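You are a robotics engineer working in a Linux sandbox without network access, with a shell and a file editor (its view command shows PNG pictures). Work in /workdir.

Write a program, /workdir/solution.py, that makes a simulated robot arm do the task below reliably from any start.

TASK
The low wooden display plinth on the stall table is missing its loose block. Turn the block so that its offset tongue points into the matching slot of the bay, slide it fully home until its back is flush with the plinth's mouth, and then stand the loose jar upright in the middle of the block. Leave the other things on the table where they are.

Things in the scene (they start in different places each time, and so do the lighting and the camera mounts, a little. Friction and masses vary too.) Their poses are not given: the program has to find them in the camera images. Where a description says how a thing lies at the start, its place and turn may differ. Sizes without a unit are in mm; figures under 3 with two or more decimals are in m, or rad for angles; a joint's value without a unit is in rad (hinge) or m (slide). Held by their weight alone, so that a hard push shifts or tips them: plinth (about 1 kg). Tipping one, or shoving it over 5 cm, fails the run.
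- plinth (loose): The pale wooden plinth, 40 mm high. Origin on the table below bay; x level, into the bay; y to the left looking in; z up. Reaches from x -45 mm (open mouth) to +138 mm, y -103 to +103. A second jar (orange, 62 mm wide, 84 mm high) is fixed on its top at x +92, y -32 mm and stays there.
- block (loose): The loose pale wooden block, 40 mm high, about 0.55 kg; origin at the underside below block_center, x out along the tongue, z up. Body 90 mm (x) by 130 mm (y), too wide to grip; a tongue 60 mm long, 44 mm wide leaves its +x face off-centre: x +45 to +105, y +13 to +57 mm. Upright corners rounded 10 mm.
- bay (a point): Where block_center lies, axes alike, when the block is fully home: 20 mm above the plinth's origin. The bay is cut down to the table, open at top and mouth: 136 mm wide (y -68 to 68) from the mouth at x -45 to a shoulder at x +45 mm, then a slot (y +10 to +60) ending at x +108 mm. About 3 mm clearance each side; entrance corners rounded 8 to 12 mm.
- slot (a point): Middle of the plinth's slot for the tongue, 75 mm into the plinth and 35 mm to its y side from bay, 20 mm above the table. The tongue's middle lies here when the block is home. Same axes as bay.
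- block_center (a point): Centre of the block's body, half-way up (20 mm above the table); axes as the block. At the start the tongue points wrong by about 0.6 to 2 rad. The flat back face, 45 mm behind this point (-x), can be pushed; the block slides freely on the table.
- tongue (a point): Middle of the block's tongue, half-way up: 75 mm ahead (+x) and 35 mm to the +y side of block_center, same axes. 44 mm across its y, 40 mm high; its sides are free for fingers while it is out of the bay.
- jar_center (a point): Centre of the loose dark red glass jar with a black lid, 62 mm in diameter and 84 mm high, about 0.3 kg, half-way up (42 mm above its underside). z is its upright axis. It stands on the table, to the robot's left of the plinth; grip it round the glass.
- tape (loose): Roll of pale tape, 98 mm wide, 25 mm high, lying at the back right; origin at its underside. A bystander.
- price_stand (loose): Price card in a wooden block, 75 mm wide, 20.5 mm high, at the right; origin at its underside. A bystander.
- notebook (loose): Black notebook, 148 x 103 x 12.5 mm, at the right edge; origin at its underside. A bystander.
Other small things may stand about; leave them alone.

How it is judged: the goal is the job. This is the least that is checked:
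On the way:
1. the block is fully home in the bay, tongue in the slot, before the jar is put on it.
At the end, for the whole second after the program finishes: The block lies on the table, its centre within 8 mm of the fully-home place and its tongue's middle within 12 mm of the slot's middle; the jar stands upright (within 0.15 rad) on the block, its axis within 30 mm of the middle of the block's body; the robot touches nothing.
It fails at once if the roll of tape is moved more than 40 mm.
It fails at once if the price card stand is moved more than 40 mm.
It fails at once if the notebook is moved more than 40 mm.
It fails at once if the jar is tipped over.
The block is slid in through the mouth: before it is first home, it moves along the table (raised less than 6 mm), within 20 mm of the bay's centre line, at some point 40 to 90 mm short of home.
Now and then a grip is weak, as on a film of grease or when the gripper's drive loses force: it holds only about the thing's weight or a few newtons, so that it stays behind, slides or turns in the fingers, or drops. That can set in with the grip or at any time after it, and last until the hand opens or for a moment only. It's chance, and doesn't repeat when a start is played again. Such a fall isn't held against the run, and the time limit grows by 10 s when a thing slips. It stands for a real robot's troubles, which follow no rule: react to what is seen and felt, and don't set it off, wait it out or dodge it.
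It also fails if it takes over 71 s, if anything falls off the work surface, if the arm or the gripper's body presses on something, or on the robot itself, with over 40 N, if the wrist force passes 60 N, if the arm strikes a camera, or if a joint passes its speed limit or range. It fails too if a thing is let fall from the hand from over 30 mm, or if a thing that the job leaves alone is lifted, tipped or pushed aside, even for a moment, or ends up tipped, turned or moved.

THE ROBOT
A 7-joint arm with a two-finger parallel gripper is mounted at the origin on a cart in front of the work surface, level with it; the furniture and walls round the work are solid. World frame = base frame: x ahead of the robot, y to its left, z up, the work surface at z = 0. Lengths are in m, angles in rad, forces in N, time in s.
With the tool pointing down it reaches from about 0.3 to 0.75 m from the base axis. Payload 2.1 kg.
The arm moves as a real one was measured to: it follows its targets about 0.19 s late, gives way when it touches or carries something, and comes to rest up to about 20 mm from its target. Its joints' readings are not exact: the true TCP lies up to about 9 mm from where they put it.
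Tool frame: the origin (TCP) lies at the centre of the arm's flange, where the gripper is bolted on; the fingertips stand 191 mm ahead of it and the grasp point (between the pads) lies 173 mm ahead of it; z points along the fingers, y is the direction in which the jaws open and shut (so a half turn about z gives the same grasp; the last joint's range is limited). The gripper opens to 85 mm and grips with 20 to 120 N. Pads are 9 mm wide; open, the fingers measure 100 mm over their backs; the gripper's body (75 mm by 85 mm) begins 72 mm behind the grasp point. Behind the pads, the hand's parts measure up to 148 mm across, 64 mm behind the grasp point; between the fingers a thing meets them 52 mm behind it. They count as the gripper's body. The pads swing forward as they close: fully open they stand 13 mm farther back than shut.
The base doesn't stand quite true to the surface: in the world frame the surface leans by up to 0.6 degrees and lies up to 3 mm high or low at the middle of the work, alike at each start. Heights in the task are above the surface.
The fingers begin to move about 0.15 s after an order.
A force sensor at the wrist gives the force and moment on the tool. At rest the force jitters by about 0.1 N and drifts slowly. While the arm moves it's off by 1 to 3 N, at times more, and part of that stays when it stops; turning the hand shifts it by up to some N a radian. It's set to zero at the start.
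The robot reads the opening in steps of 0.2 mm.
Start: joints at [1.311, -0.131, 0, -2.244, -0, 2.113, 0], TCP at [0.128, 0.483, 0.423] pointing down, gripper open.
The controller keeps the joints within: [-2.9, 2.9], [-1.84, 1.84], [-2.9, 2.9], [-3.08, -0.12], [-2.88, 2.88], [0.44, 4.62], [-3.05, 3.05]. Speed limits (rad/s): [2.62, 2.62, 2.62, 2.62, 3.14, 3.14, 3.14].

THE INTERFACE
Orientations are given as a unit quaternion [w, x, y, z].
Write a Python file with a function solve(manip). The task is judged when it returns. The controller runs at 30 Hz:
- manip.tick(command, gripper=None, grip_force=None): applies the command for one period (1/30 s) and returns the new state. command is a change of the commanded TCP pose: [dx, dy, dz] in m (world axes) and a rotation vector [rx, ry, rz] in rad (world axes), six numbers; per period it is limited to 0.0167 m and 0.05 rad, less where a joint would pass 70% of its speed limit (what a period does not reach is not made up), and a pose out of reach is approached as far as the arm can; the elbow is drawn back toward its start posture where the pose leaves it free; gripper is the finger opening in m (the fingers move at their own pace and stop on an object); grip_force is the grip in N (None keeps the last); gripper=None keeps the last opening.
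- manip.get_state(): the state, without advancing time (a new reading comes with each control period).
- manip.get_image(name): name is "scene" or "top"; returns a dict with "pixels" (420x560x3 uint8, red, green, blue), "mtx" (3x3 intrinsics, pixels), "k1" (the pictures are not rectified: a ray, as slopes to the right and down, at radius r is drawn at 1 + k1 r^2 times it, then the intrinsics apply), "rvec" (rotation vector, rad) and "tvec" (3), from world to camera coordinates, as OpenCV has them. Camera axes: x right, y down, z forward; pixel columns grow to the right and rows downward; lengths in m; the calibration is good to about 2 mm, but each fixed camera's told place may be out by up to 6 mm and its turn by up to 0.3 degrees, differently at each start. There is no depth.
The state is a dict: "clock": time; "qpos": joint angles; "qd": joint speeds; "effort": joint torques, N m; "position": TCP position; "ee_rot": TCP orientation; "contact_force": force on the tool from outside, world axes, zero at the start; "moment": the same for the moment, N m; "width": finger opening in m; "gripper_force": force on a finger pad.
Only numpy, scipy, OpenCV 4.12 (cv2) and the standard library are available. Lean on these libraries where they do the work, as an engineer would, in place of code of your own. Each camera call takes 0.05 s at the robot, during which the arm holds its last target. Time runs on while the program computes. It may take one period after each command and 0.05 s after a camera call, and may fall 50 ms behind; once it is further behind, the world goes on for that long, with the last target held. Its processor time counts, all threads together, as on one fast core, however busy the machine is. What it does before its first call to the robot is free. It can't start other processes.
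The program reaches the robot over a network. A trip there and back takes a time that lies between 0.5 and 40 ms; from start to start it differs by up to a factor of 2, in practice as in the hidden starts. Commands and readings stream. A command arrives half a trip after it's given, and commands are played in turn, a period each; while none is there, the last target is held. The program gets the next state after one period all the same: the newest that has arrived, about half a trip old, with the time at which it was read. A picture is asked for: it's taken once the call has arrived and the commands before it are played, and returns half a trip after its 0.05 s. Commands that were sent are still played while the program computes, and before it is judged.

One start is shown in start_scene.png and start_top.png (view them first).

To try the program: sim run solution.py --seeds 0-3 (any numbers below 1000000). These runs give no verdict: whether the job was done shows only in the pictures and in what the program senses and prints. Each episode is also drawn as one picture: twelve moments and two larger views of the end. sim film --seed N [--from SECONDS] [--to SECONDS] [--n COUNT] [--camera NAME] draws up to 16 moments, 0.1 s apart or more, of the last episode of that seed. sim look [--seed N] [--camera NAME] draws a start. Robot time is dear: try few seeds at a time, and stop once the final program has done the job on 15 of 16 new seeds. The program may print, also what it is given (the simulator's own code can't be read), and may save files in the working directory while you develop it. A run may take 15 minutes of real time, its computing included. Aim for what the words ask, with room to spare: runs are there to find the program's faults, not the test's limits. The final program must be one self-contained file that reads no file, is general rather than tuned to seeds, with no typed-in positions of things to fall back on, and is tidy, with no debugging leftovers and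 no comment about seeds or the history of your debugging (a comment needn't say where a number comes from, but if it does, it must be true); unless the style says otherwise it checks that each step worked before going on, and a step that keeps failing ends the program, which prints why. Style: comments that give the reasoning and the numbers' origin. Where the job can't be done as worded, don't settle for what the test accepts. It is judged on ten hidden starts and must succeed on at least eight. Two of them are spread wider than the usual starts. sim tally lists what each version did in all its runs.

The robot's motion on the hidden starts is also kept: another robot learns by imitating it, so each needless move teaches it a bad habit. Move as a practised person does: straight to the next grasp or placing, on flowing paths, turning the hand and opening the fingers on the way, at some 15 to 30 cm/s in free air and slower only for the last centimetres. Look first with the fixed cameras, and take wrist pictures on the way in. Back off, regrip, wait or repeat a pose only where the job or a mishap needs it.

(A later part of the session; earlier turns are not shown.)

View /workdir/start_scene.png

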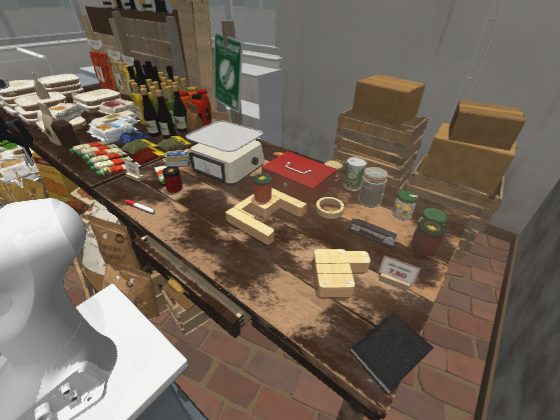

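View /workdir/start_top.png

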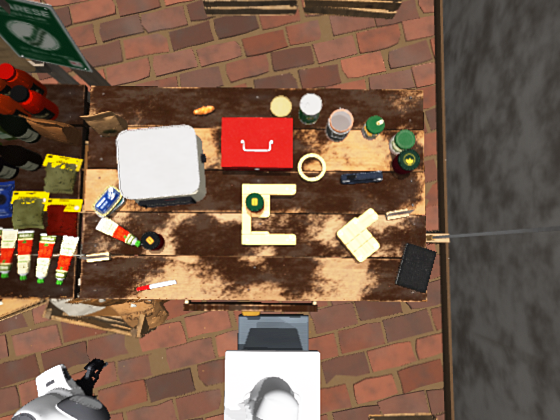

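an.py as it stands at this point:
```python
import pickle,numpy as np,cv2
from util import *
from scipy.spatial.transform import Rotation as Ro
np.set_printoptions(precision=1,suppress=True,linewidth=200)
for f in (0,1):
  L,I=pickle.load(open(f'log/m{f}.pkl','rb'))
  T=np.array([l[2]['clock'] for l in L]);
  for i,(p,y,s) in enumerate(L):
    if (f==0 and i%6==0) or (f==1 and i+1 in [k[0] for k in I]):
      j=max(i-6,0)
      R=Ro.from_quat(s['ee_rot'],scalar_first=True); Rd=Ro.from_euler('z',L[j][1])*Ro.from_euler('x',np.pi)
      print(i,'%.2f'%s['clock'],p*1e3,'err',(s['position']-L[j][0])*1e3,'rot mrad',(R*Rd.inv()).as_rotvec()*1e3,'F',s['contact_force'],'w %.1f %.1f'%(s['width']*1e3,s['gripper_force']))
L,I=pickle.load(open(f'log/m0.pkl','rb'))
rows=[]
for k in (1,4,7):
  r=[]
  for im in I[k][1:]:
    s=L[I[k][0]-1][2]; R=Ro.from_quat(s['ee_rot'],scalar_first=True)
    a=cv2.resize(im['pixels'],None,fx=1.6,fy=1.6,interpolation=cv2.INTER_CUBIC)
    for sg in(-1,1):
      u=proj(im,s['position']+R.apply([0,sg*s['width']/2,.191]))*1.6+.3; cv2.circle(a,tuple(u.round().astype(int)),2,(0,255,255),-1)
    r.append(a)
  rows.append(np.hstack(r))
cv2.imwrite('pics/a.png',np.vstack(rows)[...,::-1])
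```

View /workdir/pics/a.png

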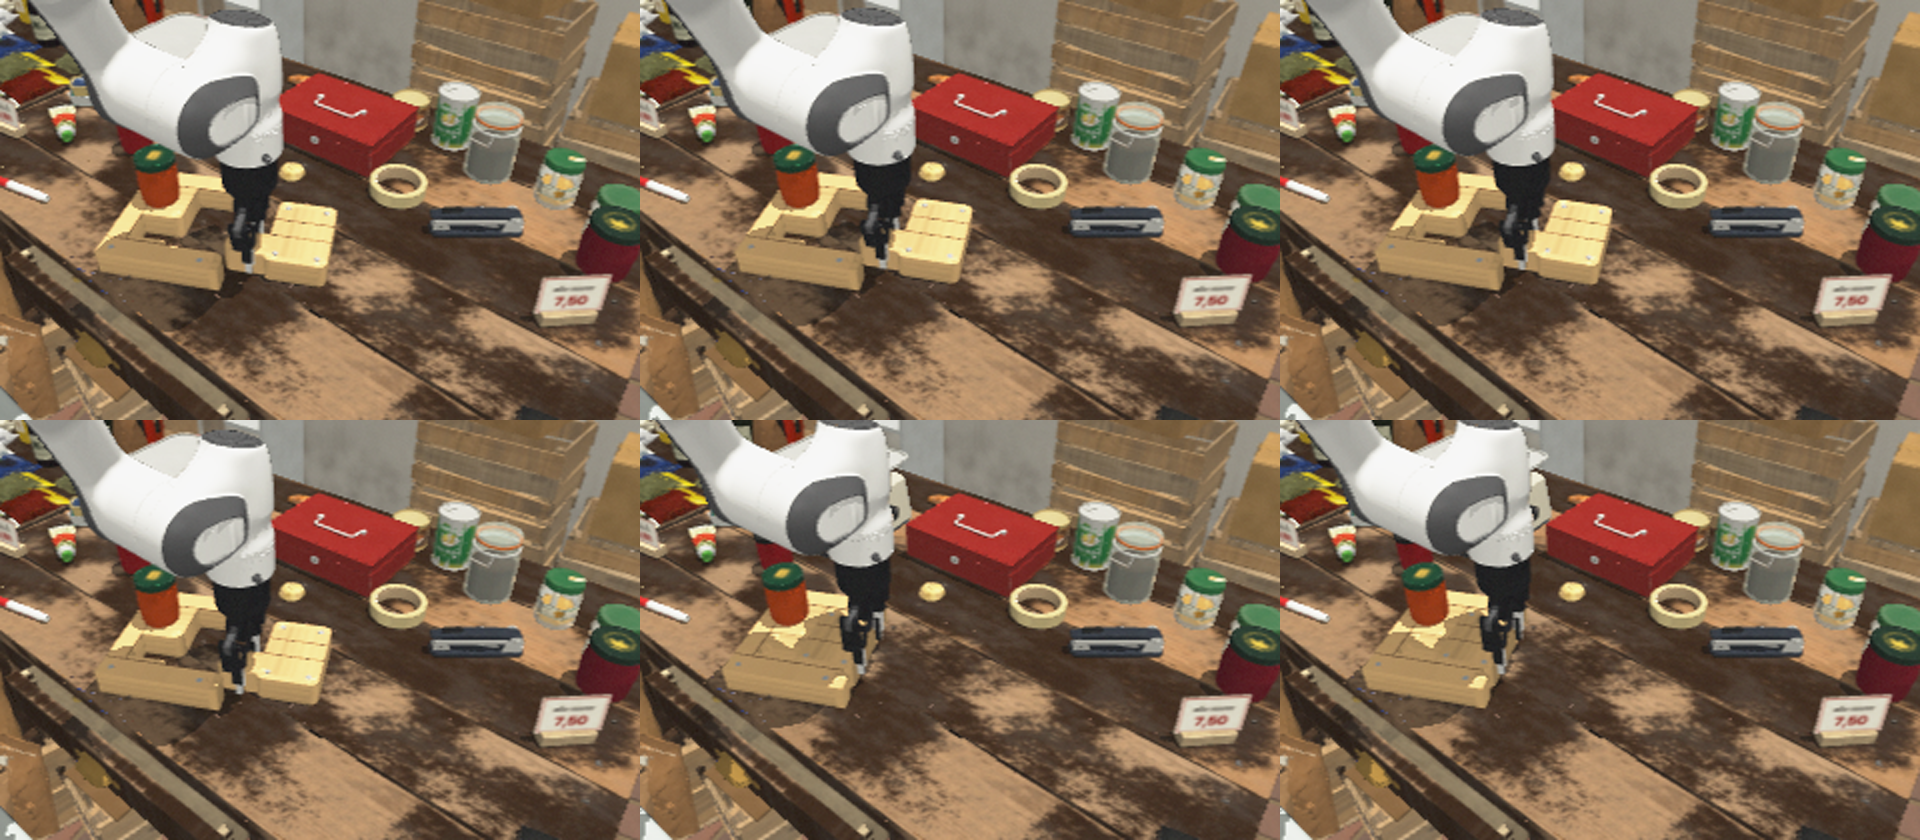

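```bash
cd /workdir; cat > ident.py <<'E'
import pickle,numpy as np
from scipy.spatial.transform import Rotation as Ro
from scipy.optimize import least_squares
from scipy.ndimage import gaussian_filter1d as gf
np.set_printoptions(precision=3,suppress=True,linewidth=200)
DH=[(0,.333,0),(0,0,-1),(0,.316,1),(.0825,0,1),(-.0825,.384,-1),(0,0,1),(.088,.107,1)]
def fk(q):
    p=np.zeros(3);R=np.eye(3);Z=[];O=[]
    for (a,d,al),t in zip(DH,q):
        p=p+R[:,0]*a; R=R@Ro.from_euler('XZ',[al*np.pi/2,t]).as_matrix(); p=p+R[:,2]*d; Z.append(R[:,2]);O.append(p)
    Z=np.array(Z);return p,R,np.vstack([np.cross(Z,p-np.array(O)).T,Z.T])
DOWN=Ro.from_euler('x',np.pi)
runs=[]
L,_=pickle.load(open('log/m0.pkl','rb'))
runs.append(([l[2] for l in L],np.array([l[0] for l in L]),Ro.from_euler('z',[[l[1]] for l in L])*DOWN))
for tag in ('08653','72598'):
    L,_=pickle.load(open(f'log/{tag}.pkl','rb'))
    if tag=='72598': L=L[:85]
    c=np.array([l['trim']+.5*l['miss'] for l in L]);aim=np.array([l['aim'] for l in L])
    R=Ro.from_rotvec(c[:,3:])*Ro.from_euler('z',aim[:,3:])*DOWN
    P=aim[:,:3]+c[:,:3]-R.apply([0,0,.173]); P=P+np.array([0,0,.0022])
    runs.append((L,P,R))
D=[]
for S,P,R in runs:
    t=np.array([s['clock'] for s in S]);q=np.array([s['qpos'] for s in S]);qd=np.array([s['qd'] for s in S])
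    F=[fk(x) for x in q];J=np.array([f[2] for f in F])
    print('fk err',np.abs(np.array([f[0] for f in F])-[s['position'] for s in S]).max(), 'q3 range',q[:,2].min(),q[:,2].max())
    Rm=Ro.from_quat([s['ee_rot'] for s in S],scalar_first=True)
    e=np.hstack([P-[s['position'] for s in S],(R*Rm.inv()).as_rotvec()])
    qd=np.gradient(gf(q,.8,axis=0),t,axis=0)
    qdd=np.gradient(gf(qd,1,axis=0),t,axis=0)
    D.append((t,q,qd,qdd,J,e))
t,q,qd,qdd,J,e=[np.concatenate(x) for x in zip(*D)]
pickle.dump(D,open('log/id.pk','wb'))
G=np.eye(6);G[0,4]=-.173;G[1,3]=.173;G[3:]*=.15
def rep(name,r): print(name,'rms',np.sqrt((r**2).mean(0))*1e3,'p98',np.percentile(abs(r),98,axis=0)*1e3)
v=np.einsum('nij,nj->ni',J,qd)
rep('lag only',(e-.19*v)@G.T)
def state(qd,dt,x0):  # Dahl-like friction state
    z=np.zeros_like(qd);s=np.zeros(7)
    for i,w in enumerate(qd):
        s=s+(np.sign(w)-s)*(1-np.exp(-abs(w)*dt/x0)); z[i]=s
    return z
for nm,z in [('tanh%g'%k,np.tanh(qd/k)) for k in(.005,.02,.05)]+[('dahl%g'%k,np.concatenate([state(d[2],1/30,k) for d in D])) for k in (.0003,.001,.003)]:
    A=np.concatenate([J*x[:,None,:] for x in (qd,z,qdd)]+[np.broadcast_to(np.eye(6)[:,2:3],(len(J),6,1))],2)
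    A=np.einsum('ij,njk->nik',G,A);b=e@G.T
    w=np.linalg.lstsq(A.reshape(-1,A.shape[2]),b.ravel(),rcond=None)[0]
    rep('diag '+nm,b-A@w);print(w[:21].reshape(3,7),w[21:])
    Kq=np.array([40,30,50,25,35,25,10.]);Kx=np.array([400,400,400,15,15,15.])
    for sc in(1,1.9):
      K=np.diag(Kq)+np.einsum('nij,i,nik->njk',J,Kx*[sc,sc,sc,1,1,1],J);JK=J@np.linalg.inv(K)
      A=np.concatenate([JK*x[:,None,:] for x in (qd,z,qdd)]+[v[...,None],np.broadcast_to(np.eye(6)[:,2:3],(len(J),6,1))],2)
      A=np.einsum('ij,njk->nik',G,A)
      w=np.linalg.lstsq(A.reshape(-1,A.shape[2]),b.ravel(),rcond=None)[0]
      rep('hyb%g '%sc+nm,b-A@w)
      if sc==1:print(w[:21].reshape(3,7),w[21:])
E
python3 ident.py
```

```text
fk err 2.5999996094927535e-05 q3 range -0.6486519587015691 0.30688570873320364
fk err 2.5999990380359828e-05 q3 range -0.40359808023336485 0.28306410105397517
fk err 2.5999941654197833e-05 q3 range -0.4384280671870158 5.6983989223250765e-05
lag only rms [7.782 7.891 9.123 2.082 2.574 4.957] p98 [19.846 23.533 26.782  5.137  5.245 12.704]
diag tanh0.005 rms [4.484 3.692 4.312 1.518 2.057 1.817] p98 [10.792  9.882 12.609  3.679  4.453  4.617]
[[ 0.195  0.257  0.196  0.256  0.151  0.295  0.213]
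 [ 0.005  0.006  0.004  0.005  0.017  0.004  0.024]
 [ 0.015  0.03   0.021  0.021 -0.005  0.025  0.016]] [0.005]
hyb1 tanh0.005 rms [3.985 3.671 3.988 1.455 1.514 2.245] p98 [10.702  9.411 11.058  3.579  3.792  5.727]
[[ 0.727  3.815 -0.373  0.8   -2.655 -1.739  0.765]
 [ 1.676  1.246  1.633  1.418  1.108  0.927  0.702]
 [ 2.647  2.468  5.769  0.781 -0.323 -0.162  0.431]] [0.185 0.006]
hyb1.9 tanh0.005 rms [4.163 3.936 4.133 1.74  1.696 2.085] p98 [11.392 10.893 12.053  4.954  4.412  5.196]
diag tanh0.02 rms [4.56  3.794 4.282 1.559 2.087 1.895] p98 [11.015 10.157 12.449  3.843  4.625  4.931]
[[ 0.194  0.255  0.197  0.257  0.134  0.301  0.21 ]
 [ 0.006  0.007  0.004  0.005  0.021  0.003  0.026]
 [ 0.015  0.03   0.022  0.021 -0.005  0.025  0.016]] [0.006]
hyb1 tanh0.02 rms [4.208 3.805 4.035 1.514 1.601 2.299] p98 [10.83   9.523 11.336  3.634  3.972  5.945]
[[ 0.276  3.608 -0.705  0.36  -3.485 -2.496  0.696]
 [ 1.808  1.335  1.696  1.587  1.315  1.075  0.737]
 [ 2.668  2.464  5.966  0.742 -0.345 -0.174  0.431]] [0.186 0.006]
hyb1.9 tanh0.02 rms [4.397 4.074 4.175 1.782 1.767 2.135] p98 [11.379 11.029 12.323  4.953  4.675  5.301]
diag tanh0.05 rms [4.623 3.895 4.283 1.627 2.09  1.993] p98 [10.753 10.073 12.213  3.897  4.746  5.149]
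[[ 0.194  0.254  0.199  0.258  0.118  0.302  0.21 ]
 [ 0.006  0.008  0.004  0.004  0.025  0.002  0.027]
 [ 0.015  0.03   0.022  0.021 -0.004  0.025  0.016]] [0.006]
hyb1 tanh0.05 rms [4.386 3.944 4.111 1.603 1.691 2.379] p98 [10.603  9.928 11.598  3.865  4.226  6.218]
[[-0.09   3.497 -0.926 -0.118 -4.175 -3.757  0.658]
 [ 1.962  1.408  1.688  1.809  1.522  1.354  0.774]
 [ 2.7    2.46   6.103  0.711 -0.355 -0.182  0.437]] [0.186 0.006]
hyb1.9 tanh0.05 rms [4.583 4.207 4.245 1.823 1.849 2.219] p98 [11.557 11.362 12.458  5.038  4.889  5.527]
diag dahl0.0003 rms [4.524 3.624 4.419 1.506 2.108 1.785] p98 [11.05  10.014 12.221  3.794  4.169  4.713]
[[ 0.196  0.264  0.197  0.26   0.169  0.293  0.221]
 [ 0.005  0.004  0.003  0.003  0.012  0.004  0.019]
 [ 0.015  0.03   0.022  0.021 -0.004  0.025  0.017]] [0.006]
hyb1 dahl0.0003 rms [4.082 3.606 4.08  1.492 1.637 2.166] p98 [11.723  9.036 11.521  3.828  4.017  5.341]
[[ 1.176  4.345  0.654  1.817 -1.643 -0.74   0.924]
 [ 1.455  0.972  1.173  0.944  0.806  0.694  0.571]
 [ 2.877  2.482  5.907  0.803 -0.298 -0.17   0.459]] [0.185 0.006]
hyb1.9 dahl0.0003 rms [4.222 3.854 4.195 1.799 1.726 2.033] p98 [12.252 10.    12.477  4.891  4.895  5.017]
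diag dahl0.001 rms [4.596 3.655 4.429 1.601 2.123 1.892] p98 [11.281 10.311 12.177  4.     4.297  4.983]
[[ 0.196  0.267  0.2    0.263  0.181  0.292  0.226]
 [ 0.005  0.003  0.003  0.002  0.009  0.004  0.016]
 [ 0.016  0.03   0.023  0.021 -0.003  0.025  0.018]] [0.006]
hyb1 dahl0.001 rms [4.306 3.693 4.146 1.634 1.748 2.254] p98 [12.377  9.78  11.766  4.034  4.143  5.133]
[[ 1.045  4.527  1.095  2.174 -0.887 -0.309  1.036]
 [ 1.474  0.863  1.018  0.756  0.611  0.589  0.477]
 [ 2.911  2.488  6.107  0.815 -0.267 -0.161  0.467]] [0.186 0.006]
hyb1.9 dahl0.001 rms [4.445 3.933 4.249 1.918 1.808 2.132] p98 [12.646 10.232 12.457  4.956  5.196  5.036]
diag dahl0.003 rms [4.634 3.682 4.437 1.663 2.134 1.952] p98 [11.355 10.151 12.181  4.137  4.416  5.18 ]
[[ 0.194  0.268  0.202  0.263  0.185  0.29   0.229]
 [ 0.006  0.002  0.003  0.002  0.008  0.004  0.015]
 [ 0.016  0.03   0.023  0.021 -0.003  0.025  0.018]] [0.006]
hyb1 dahl0.003 rms [4.516 3.813 4.204 1.744 1.836 2.299] p98 [13.012 10.166 12.06   4.33   4.525  5.544]
[[ 0.77   4.588  1.601  2.36  -0.602  0.053  1.074]
 [ 1.48   0.787  0.865  0.625  0.527  0.501  0.422]
 [ 2.943  2.501  6.294  0.834 -0.236 -0.123  0.478]] [0.188 0.006]
hyb1.9 dahl0.003 rms [4.663 4.067 4.303 1.978 1.87  2.187] p98 [13.625 11.088 12.999  4.993  5.244  5.175]
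```

```bash
cd /workdir; cat > ident2.py <<'E'
import pickle,numpy as np
from scipy.spatial.transform import Rotation as Ro
from scipy.optimize import least_squares
np.set_printoptions(precision=3,suppress=True,linewidth=200)
DH=[(0,.333,0),(0,0,-1),(0,.316,1),(.0825,0,1),(-.0825,.384,-1),(0,0,1),(.088,.107,1)]
MS=[4.97,.647,3.23,3.59,1.23,1.67,1.7];COM=[(0,0,-.048),(0,-.029,0),(.028,.039,-.067),(-.053,.104,.027),(-.012,.041,-.038),(.06,-.014,-.01),(0,0,.01)]
def fk(q,mass=False):
    p=np.zeros(3);R=np.eye(3);Z=[];O=[];M=np.zeros((7,7))
    for k,((a,d,al),t) in enumerate(zip(DH,q)):
        ca,sa,c,s=1-abs(al),al,np.cos(t),np.sin(t)
        p=p+R[:,0]*a; R=R@np.array([[c,-s,0],[ca*s,ca*c,-sa],[sa*s,sa*c,ca]]); p=p+R[:,2]*d; Z.append(R[:,2]);O.append(p)
        if mass:
            Jv=np.cross(Z,p+R@COM[k]-np.array(O));M[:k+1,:k+1]+=MS[k]*Jv@Jv.T+.004*MS[k]*np.array(Z)@np.array(Z).T
    Z=np.array(Z);return p,R,np.vstack([np.cross(Z,p-np.array(O)).T,Z.T]),M
DOWN=Ro.from_euler('x',np.pi);Q0=np.array([1.311,-.131,0,-2.244,0,2.113,0])
def ikstep(q,p,R,g):
    for i in range(2):
        a,b,J,_=fk(q);Ji=np.linalg.pinv(J)
        q=q+Ji@np.r_[p-a,Ro.from_matrix(R@b.T).as_rotvec()]+(g*(np.eye(7)-Ji@J)@(Q0-q) if i==0 else 0)
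    return q
def ik(P,R,g):
    q=Q0;o=[]
    for p,r in zip(P,R.as_matrix()): q=ikstep(q,p,r,g);o.append(q)
    return np.array(o)
if __name__=='__main__':
  runs=[]
  L,_=pickle.load(open('log/m0.pkl','rb'))
  runs.append(([l[2] for l in L],np.array([l[0] for l in L]),Ro.from_euler('z',[[l[1]] for l in L])*DOWN))
  L,_=pickle.load(open(f'log/08653.pkl','rb'))
  c=np.array([l['trim']+.5*l['miss'] for l in L]);aim=np.array([l['aim'] for l in L])
  R=Ro.from_rotvec(c[:,3:])*Ro.from_euler('z',aim[:,3:])*DOWN
  P=aim[:,:3]+c[:,:3]-R.apply([0,0,.173])+[-.0003,-.0002,.0022]
  runs.append((L,P,R))
  best=[]
  for g in(0,.003,.006,.01,.015,.02,.03,.05,.1):
    r=[np.sqrt(((ik(P,R,g)[:-6,2]-np.array([s['qpos'][2] for s in S])[6:])**2).mean()) for S,P,R in runs];print(g,r);best.append((sum(r),g))
  g=min(best)[1]
  S,P,R=runs[0];qc=ik(P,R,g);q=np.array([s['qpos'] for s in S])
  for i in range(6,len(S),18):print(i,(qc[i-6]-q[i])*1e3,(qc[i]-qc[i-6])*5)
E
python3 ident2.py
```

```text
0 [np.float64(0.5848329362265856), np.float64(0.19316180346647027)]
0.003 [np.float64(0.5234713480185924), np.float64(0.22095517975261542)]
0.006 [np.float64(0.5041576965363971), np.float64(0.24333958055925498)]
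0.01 [np.float64(0.4976363061403421), np.float64(0.26216911976323387)]
0.015 [np.float64(0.4972663356253287), np.float64(0.27558966835697146)]
0.02 [np.float64(0.49836458936410727), np.float64(0.2835580879551778)]
0.03 [np.float64(0.5003393361630827), np.float64(0.29259149069722534)]
0.05 [np.float64(0.5024006431014372), np.float64(0.30106745853163974)]
0.1 [np.float64(0.5041732767853403), np.float64(0.3087497275216155)]
6 [ 0.317 -4.09   0.398  0.349  0.019 -0.621  0.689] [-0.011 -0.033 -0.011 -0.04  -0.002  0.007  0.006]
24 [-14.305 -59.275   8.54  -46.7    -9.839  17.128  18.909] [-0.247 -0.503 -0.201 -0.543 -0.099  0.043  0.069]
42 [  1.692 -79.408  -5.739 -56.768 -25.799  12.155  28.397] [-0.788 -0.309 -0.558 -0.241 -0.445 -0.027 -0.178]
60 [ 85.352  22.705 -89.451  39.238 -73.893 -11.146  36.851] [-0.138  0.731 -0.67   0.596  0.199  0.214 -0.331]
78 [ 277.196   45.13  -280.609   51.341   -0.094   -6.021  -11.221] [-0.111  0.505 -0.111  0.337  0.527 -0.039 -0.329]
96 [ 374.075   41.062 -385.53    27.525   73.86   -20.761  -66.169] [-0.014 -0.002  0.014 -0.    -0.003  0.     0.002]
114 [ 471.386   39.992 -483.035   25.099   72.187  -20.71   -64.958] [-0.013 -0.002  0.013 -0.    -0.003  0.     0.002]
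132 [ 543.425   54.088 -555.836   14.087   97.922   -0.589  -83.101] [-0.14   0.355  0.144 -0.116  0.407  0.32  -0.285]
150 [ 548.093   69.716 -557.992    4.599  232.734  -13.751 -182.911] [-0.017 -0.005  0.017 -0.001 -0.01   0.002  0.007]
168 [ 591.773   66.764 -600.443    4.337  227.107  -16.959 -179.019] [-0.016 -0.005  0.016 -0.    -0.009  0.002  0.006]
186 [ 613.198   89.469 -623.982   27.188  242.449  -30.447 -182.604] [-0.083  0.151  0.094  0.191  0.104 -0.079 -0.028]
204 [ 619.92    97.157 -635.048   33.255  260.088  -45.977 -185.827] [-0.015 -0.005  0.016 -0.001 -0.009  0.002  0.006]
222 [ 639.721   94.349 -654.564   31.974  254.621  -44.893 -182.154] [ 0.005 -0.016  0.014 -0.014 -0.018  0.008  0.029]
240 [ 653.065   85.824 -666.565   24.834  247.424  -40.887 -167.193] [-0.013 -0.004  0.014 -0.    -0.008  0.001  0.005]
258 [ 665.066   83.599 -677.374   24.649  248.131  -39.991 -164.109] [-0.012 -0.004  0.013 -0.    -0.007  0.001  0.005]
276 [ 664.904   69.073 -678.972   14.922  245.242  -33.657 -196.118] [-0.042 -0.095  0.147 -0.072 -0.124  0.041 -0.721]
294 [ 651.994    4.68  -659.408  -23.849  182.586   -6.242 -184.003] [-0.045 -0.096  0.206 -0.082 -0.126  0.037 -1.17 ]
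312 [ 633.844  -11.312 -636.591  -26.232  143.171    9.055 -152.295] [-0.007 -0.015  0.043 -0.014 -0.021  0.006 -0.27 ]
330 [ 631.619  -11.336 -631.53   -24.671  139.301   10.278 -123.468] [ 0.  0. -0.  0.  0. -0. -0.]
348 [ 612.651  -11.273 -614.741  -24.694  139.322   10.26  -122.623] [ 0.    -0.001 -0.     0.    -0.    -0.001  0.   ]
366 [ 614.716  -30.64  -619.852   -2.115   72.539  -39.766  -72.901] [ 0.032 -0.225 -0.028  0.115 -0.166 -0.305  0.118]
384 [ 613.489   -4.387 -617.974   10.06    34.273  -28.321  -44.399] [ 0.014  0.    -0.014  0.     0.001 -0.    -0.001]
402 [ 608.472   -4.206 -612.886    9.98    34.682  -28.195  -44.421] [ 0.013  0.    -0.013 -0.     0.001 -0.    -0.   ]
420 [ 606.353  -20.483 -601.387   -6.48    22.763  -22.553   -1.339] [ 0.181 -0.111  0.145 -0.118 -0.075  0.023  0.373]
438 [ 587.771  -39.449 -579.739  -21.154   -8.27   -13.822   36.633] [ 0.364  0.144  0.338  0.163  0.072 -0.03   0.655]
456 [ 523.961   35.37  -533.036   58.201   64.778  -41.602  -26.525] [ 0.223  0.357  0.174  0.489  0.053 -0.135  0.381]
474 [ 430.503   12.703 -463.262   47.663  132.528  -41.053  -71.923] [ 0.019  0.042  0.012  0.062  0.003 -0.02   0.032]
492 [ 372.502    4.594 -399.489   32.357  133.141  -36.027  -70.175] [ 0.  0. -0.  0.  0. -0. -0.]
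510 [ 321.354    4.609 -346.07    29.821  131.166  -36.046  -70.167] [-0.     0.01   0.001 -0.009  0.002  0.019 -0.002]
528 [ 283.259    3.519 -303.813   -2.545  139.285   17.603  -77.693] [-0.007  0.072  0.01  -0.036  0.016  0.107 -0.01 ]
546 [ 252.24   -10.985 -270.427   -7.157  134.472   10.696  -79.469] [-0.002 -0.     0.003 -0.    -0.001  0.     0.001]
```

```bash
cd /workdir; python3 - <<'E'
import pickle,numpy as np
np.set_printoptions(precision=3,suppress=True,linewidth=200)
L,_=pickle.load(open('log/m0.pkl','rb'))
for l in L[::15]: print('%.1f'%l[2]['clock'],l[2]['qpos'],l[2]['qd'],l[2]['effort'])
E
```

```text
0.0 [ 1.311 -0.128 -0.    -2.245  0.     2.113 -0.   ] [-0.001 -0.001 -0.     0.001  0.    -0.     0.   ] [ -0.072 -26.713  -0.193  23.566   0.682   2.512  -0.02 ]
0.5 [ 1.311 -0.129 -0.009 -2.252 -0.     2.113 -0.   ] [ 0.    -0.015 -0.084 -0.077  0.     0.    -0.001] [ -1.809 -29.062  -1.022  22.995   0.563   2.631   0.228]
1.0 [ 1.232 -0.265 -0.083 -2.415 -0.011  2.114  0.001] [-0.346 -0.524 -0.238 -0.546 -0.13   0.004  0.014] [ -2.067 -24.209  -0.469  22.777  -0.324   2.907   0.495]
1.5 [ 0.93  -0.543 -0.261 -2.678 -0.155  2.114 -0.001] [-0.842 -0.402 -0.472 -0.337 -0.398  0.001 -0.113] [ -1.322 -12.233   2.896  22.899  -0.238   2.669  -0.647]
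2.0 [ 0.532 -0.526 -0.512 -2.676 -0.266  2.194 -0.151] [-0.55   0.498 -0.465  0.375 -0.001  0.258 -0.332] [-0.059 -8.557  6.423 23.914  0.436  3.064 -0.561]
2.5 [ 0.354 -0.162 -0.648 -2.396 -0.096  2.267 -0.322] [-0.31   0.713 -0.021  0.558  0.475  0.012 -0.289] [ -0.338 -19.83    3.684  23.372   1.173   2.975  -0.54 ]
3.0 [ 0.223  0.044 -0.603 -2.23   0.023  2.267 -0.385] [-0.222  0.116  0.201  0.098  0.031 -0.     0.001] [ -0.808 -27.228   1.109  23.932   1.24    2.406  -0.507]
3.5 [ 0.127  0.054 -0.507 -2.219  0.025  2.267 -0.385] [-0.176  0.     0.174  0.004 -0.001 -0.    -0.001] [ -1.116 -28.637   0.789  24.125   0.963   2.379  -0.371]
4.2 [ 0.028  0.054 -0.407 -2.218  0.025  2.267 -0.385] [-0.08   0.     0.078  0.002 -0.001  0.    -0.   ] [ -1.057 -30.093   0.88   24.13    0.66    2.403  -0.321]
4.7 [-0.023  0.081 -0.357 -2.222  0.028  2.293 -0.385] [-0.135  0.23   0.138 -0.073  0.066  0.294 -0.018] [ -0.988 -28.821   0.949  20.692   1.262   2.997  -0.56 ]
5.2 [-0.084  0.188 -0.292 -2.246  0.053  2.407 -0.399] [-0.102  0.001  0.101  0.001  0.     0.011 -0.   ] [ -1.213 -34.961  -0.128  21.511   1.02    3.108  -0.504]
5.7 [-0.129  0.188 -0.248 -2.246  0.053  2.411 -0.399] [-0.082 -0.     0.082  0.001  0.001  0.003  0.001] [ -1.127 -35.424   0.28   21.551   0.493   3.052  -0.435]
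6.3 [-0.169  0.188 -0.208 -2.246  0.053  2.413 -0.399] [-0.047 -0.     0.053 -0.     0.     0.005 -0.   ] [ -1.024 -35.693   0.661  22.137   0.132   3.049  -0.357]
6.8 [-0.193  0.205 -0.172 -2.209  0.053  2.413 -0.399] [-0.053  0.046  0.056  0.04   0.001 -0.    -0.   ] [ -1.344 -35.171   0.44   22.246   0.163   2.369  -0.039]
7.3 [-0.218  0.211 -0.148 -2.205  0.053  2.413 -0.399] [-0.045 -0.     0.045  0.001 -0.     0.001 -0.001] [ -1.105 -35.48    0.793  22.471  -0.173   2.403  -0.01 ]
8.0 [-0.239  0.211 -0.126 -2.205  0.053  2.413 -0.399] [-0.019 -0.001  0.03   0.     0.001 -0.     0.001] [ -0.869 -35.651   1.188  22.338  -0.45    2.407   0.096]
8.5 [-0.25   0.211 -0.108 -2.205  0.051  2.413 -0.399] [-0.033 -0.     0.027  0.001 -0.009  0.001 -0.   ] [ -1.126 -35.83    1.056  22.126  -0.451   2.422   0.301]
9.0 [-0.264  0.211 -0.095 -2.205  0.047  2.413 -0.399] [-0.024 -0.     0.024  0.    -0.007 -0.001  0.   ] [ -1.127 -35.893   1.15   22.148  -0.457   2.421   0.365]
9.7 [-0.276  0.211 -0.08  -2.205  0.038  2.413 -0.399] [-0.023 -0.     0.061 -0.001 -0.066  0.    -0.017] [ -0.746 -36.064   1.619  21.925  -0.466   2.426  -0.568]
10.2 [-0.291  0.211 -0.022 -2.206  0.017  2.413 -0.697] [-0.035 -0.     0.167 -0.022 -0.042 -0.    -1.05 ] [ -1.105 -37.087   1.642  20.404  -0.421   2.478  -0.479]
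10.7 [-0.298  0.202  0.062 -2.23  -0.002  2.413 -1.296] [ 0.001 -0.051  0.143 -0.065 -0.029  0.001 -1.139] [ -1.332 -37.612   1.833  20.539  -0.424   2.98   -0.435]
11.2 [-0.298  0.183  0.106 -2.253 -0.01   2.413 -1.681] [ 0.001 -0.014  0.023 -0.02  -0.003  0.    -0.335] [ -0.081 -36.617   2.032  20.521  -0.431   3.133  -0.474]
11.7 [-0.297  0.182  0.107 -2.255 -0.01   2.413 -1.728] [ 0.008  0.     0.    -0.    -0.    -0.    -0.002] [  0.821 -36.624   1.221  20.464  -0.326   3.141  -0.53 ]
12.2 [-0.286  0.182  0.098 -2.255 -0.01   2.413 -1.729] [ 0.031 -0.    -0.032  0.    -0.     0.001 -0.002] [  0.76  -36.664   0.752  20.478  -0.145   3.149  -0.536]
12.8 [-0.271  0.169  0.083 -2.255 -0.01   2.413 -1.73 ] [ 0.022 -0.144 -0.023 -0.001 -0.001 -0.037 -0.009] [  0.783 -38.478   0.682  22.381   0.248   1.781  -0.541]
13.3 [-0.26   0.045  0.072 -2.236 -0.01   2.291 -1.733] [ 0.024 -0.104 -0.023 -0.    -0.    -0.087 -0.001] [  0.676 -31.323   0.096  22.736   0.807   1.748  -0.538]
13.8 [-0.249  0.04   0.061 -2.236 -0.01   2.285 -1.733] [ 0.02  -0.001 -0.019  0.001  0.    -0.001 -0.001] [  0.741 -32.385   0.137  23.274   0.815   1.855  -0.538]
14.5 [-0.239  0.04   0.051 -2.236 -0.01   2.285 -1.733] [ 0.006  0.    -0.007 -0.001 -0.001  0.001 -0.   ] [  0.738 -32.415   0.112  23.27    0.84    1.866  -0.539]
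15.0 [-0.21   0.04   0.05  -2.237 -0.009  2.283 -1.732] [ 0.174  0.     0.009 -0.016  0.016  0.     0.072] [  1.747 -33.445   2.707  22.05    1.281   1.843   0.616]
15.5 [-0.075  0.019  0.138 -2.267 -0.003  2.283 -1.527] [ 0.371 -0.042  0.287 -0.032  0.003 -0.001  0.647] [  0.925 -32.486   1.888  22.191   1.273   2.11    0.598]
16.0 [ 0.141  0.039  0.273 -2.23  -0.004  2.282 -1.174] [ 0.453  0.219  0.198  0.303 -0.03  -0.031  0.682] [ -0.481 -28.944   0.748  24.221  -0.396   1.742   0.564]
16.5 [ 0.345  0.21   0.307 -2.013 -0.063  2.23  -0.905] [ 0.294  0.326  0.001  0.419 -0.089 -0.122  0.323] [ -0.487 -36.201   1.988  24.467  -0.338   1.737   0.506]
17.0 [ 0.438  0.295  0.275 -1.898 -0.075  2.195 -0.843] [ 0.1    0.029 -0.111  0.051 -0.001 -0.017  0.   ] [  0.307 -39.35    2.582  24.809   0.047   1.761   0.498]
17.5 [ 0.482  0.296  0.226 -1.892 -0.075  2.193 -0.843] [ 0.083 -0.    -0.086  0.004 -0.     0.001  0.001] [  0.574 -39.865   2.336  24.94    0.82    1.783   0.367]
18.1 [ 0.525  0.296  0.182 -1.89  -0.073  2.193 -0.843] [ 0.023  0.    -0.024  0.001  0.006  0.     0.001] [  0.593 -40.37    1.832  24.954   1.303   1.804   0.252]
18.6 [ 0.553  0.329  0.151 -1.891 -0.069  2.205 -0.843] [ 0.066  0.187 -0.071 -0.018  0.     0.171  0.   ] [  0.568 -40.162   1.742  22.393   1.207   3.177   0.204]
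19.1 [ 0.579  0.377  0.122 -1.896 -0.066  2.252 -0.843] [ 0.043 -0.002 -0.045  0.     0.019  0.008  0.001] [  0.615 -43.089   1.716  22.974   1.253   3.122   0.09 ]
19.6 [ 0.6    0.377  0.102 -1.896 -0.057  2.253 -0.843] [ 0.037  0.001 -0.038  0.     0.016  0.001 -0.   ] [  0.605 -43.31    1.452  23.039   1.254   3.129  -0.042]
```

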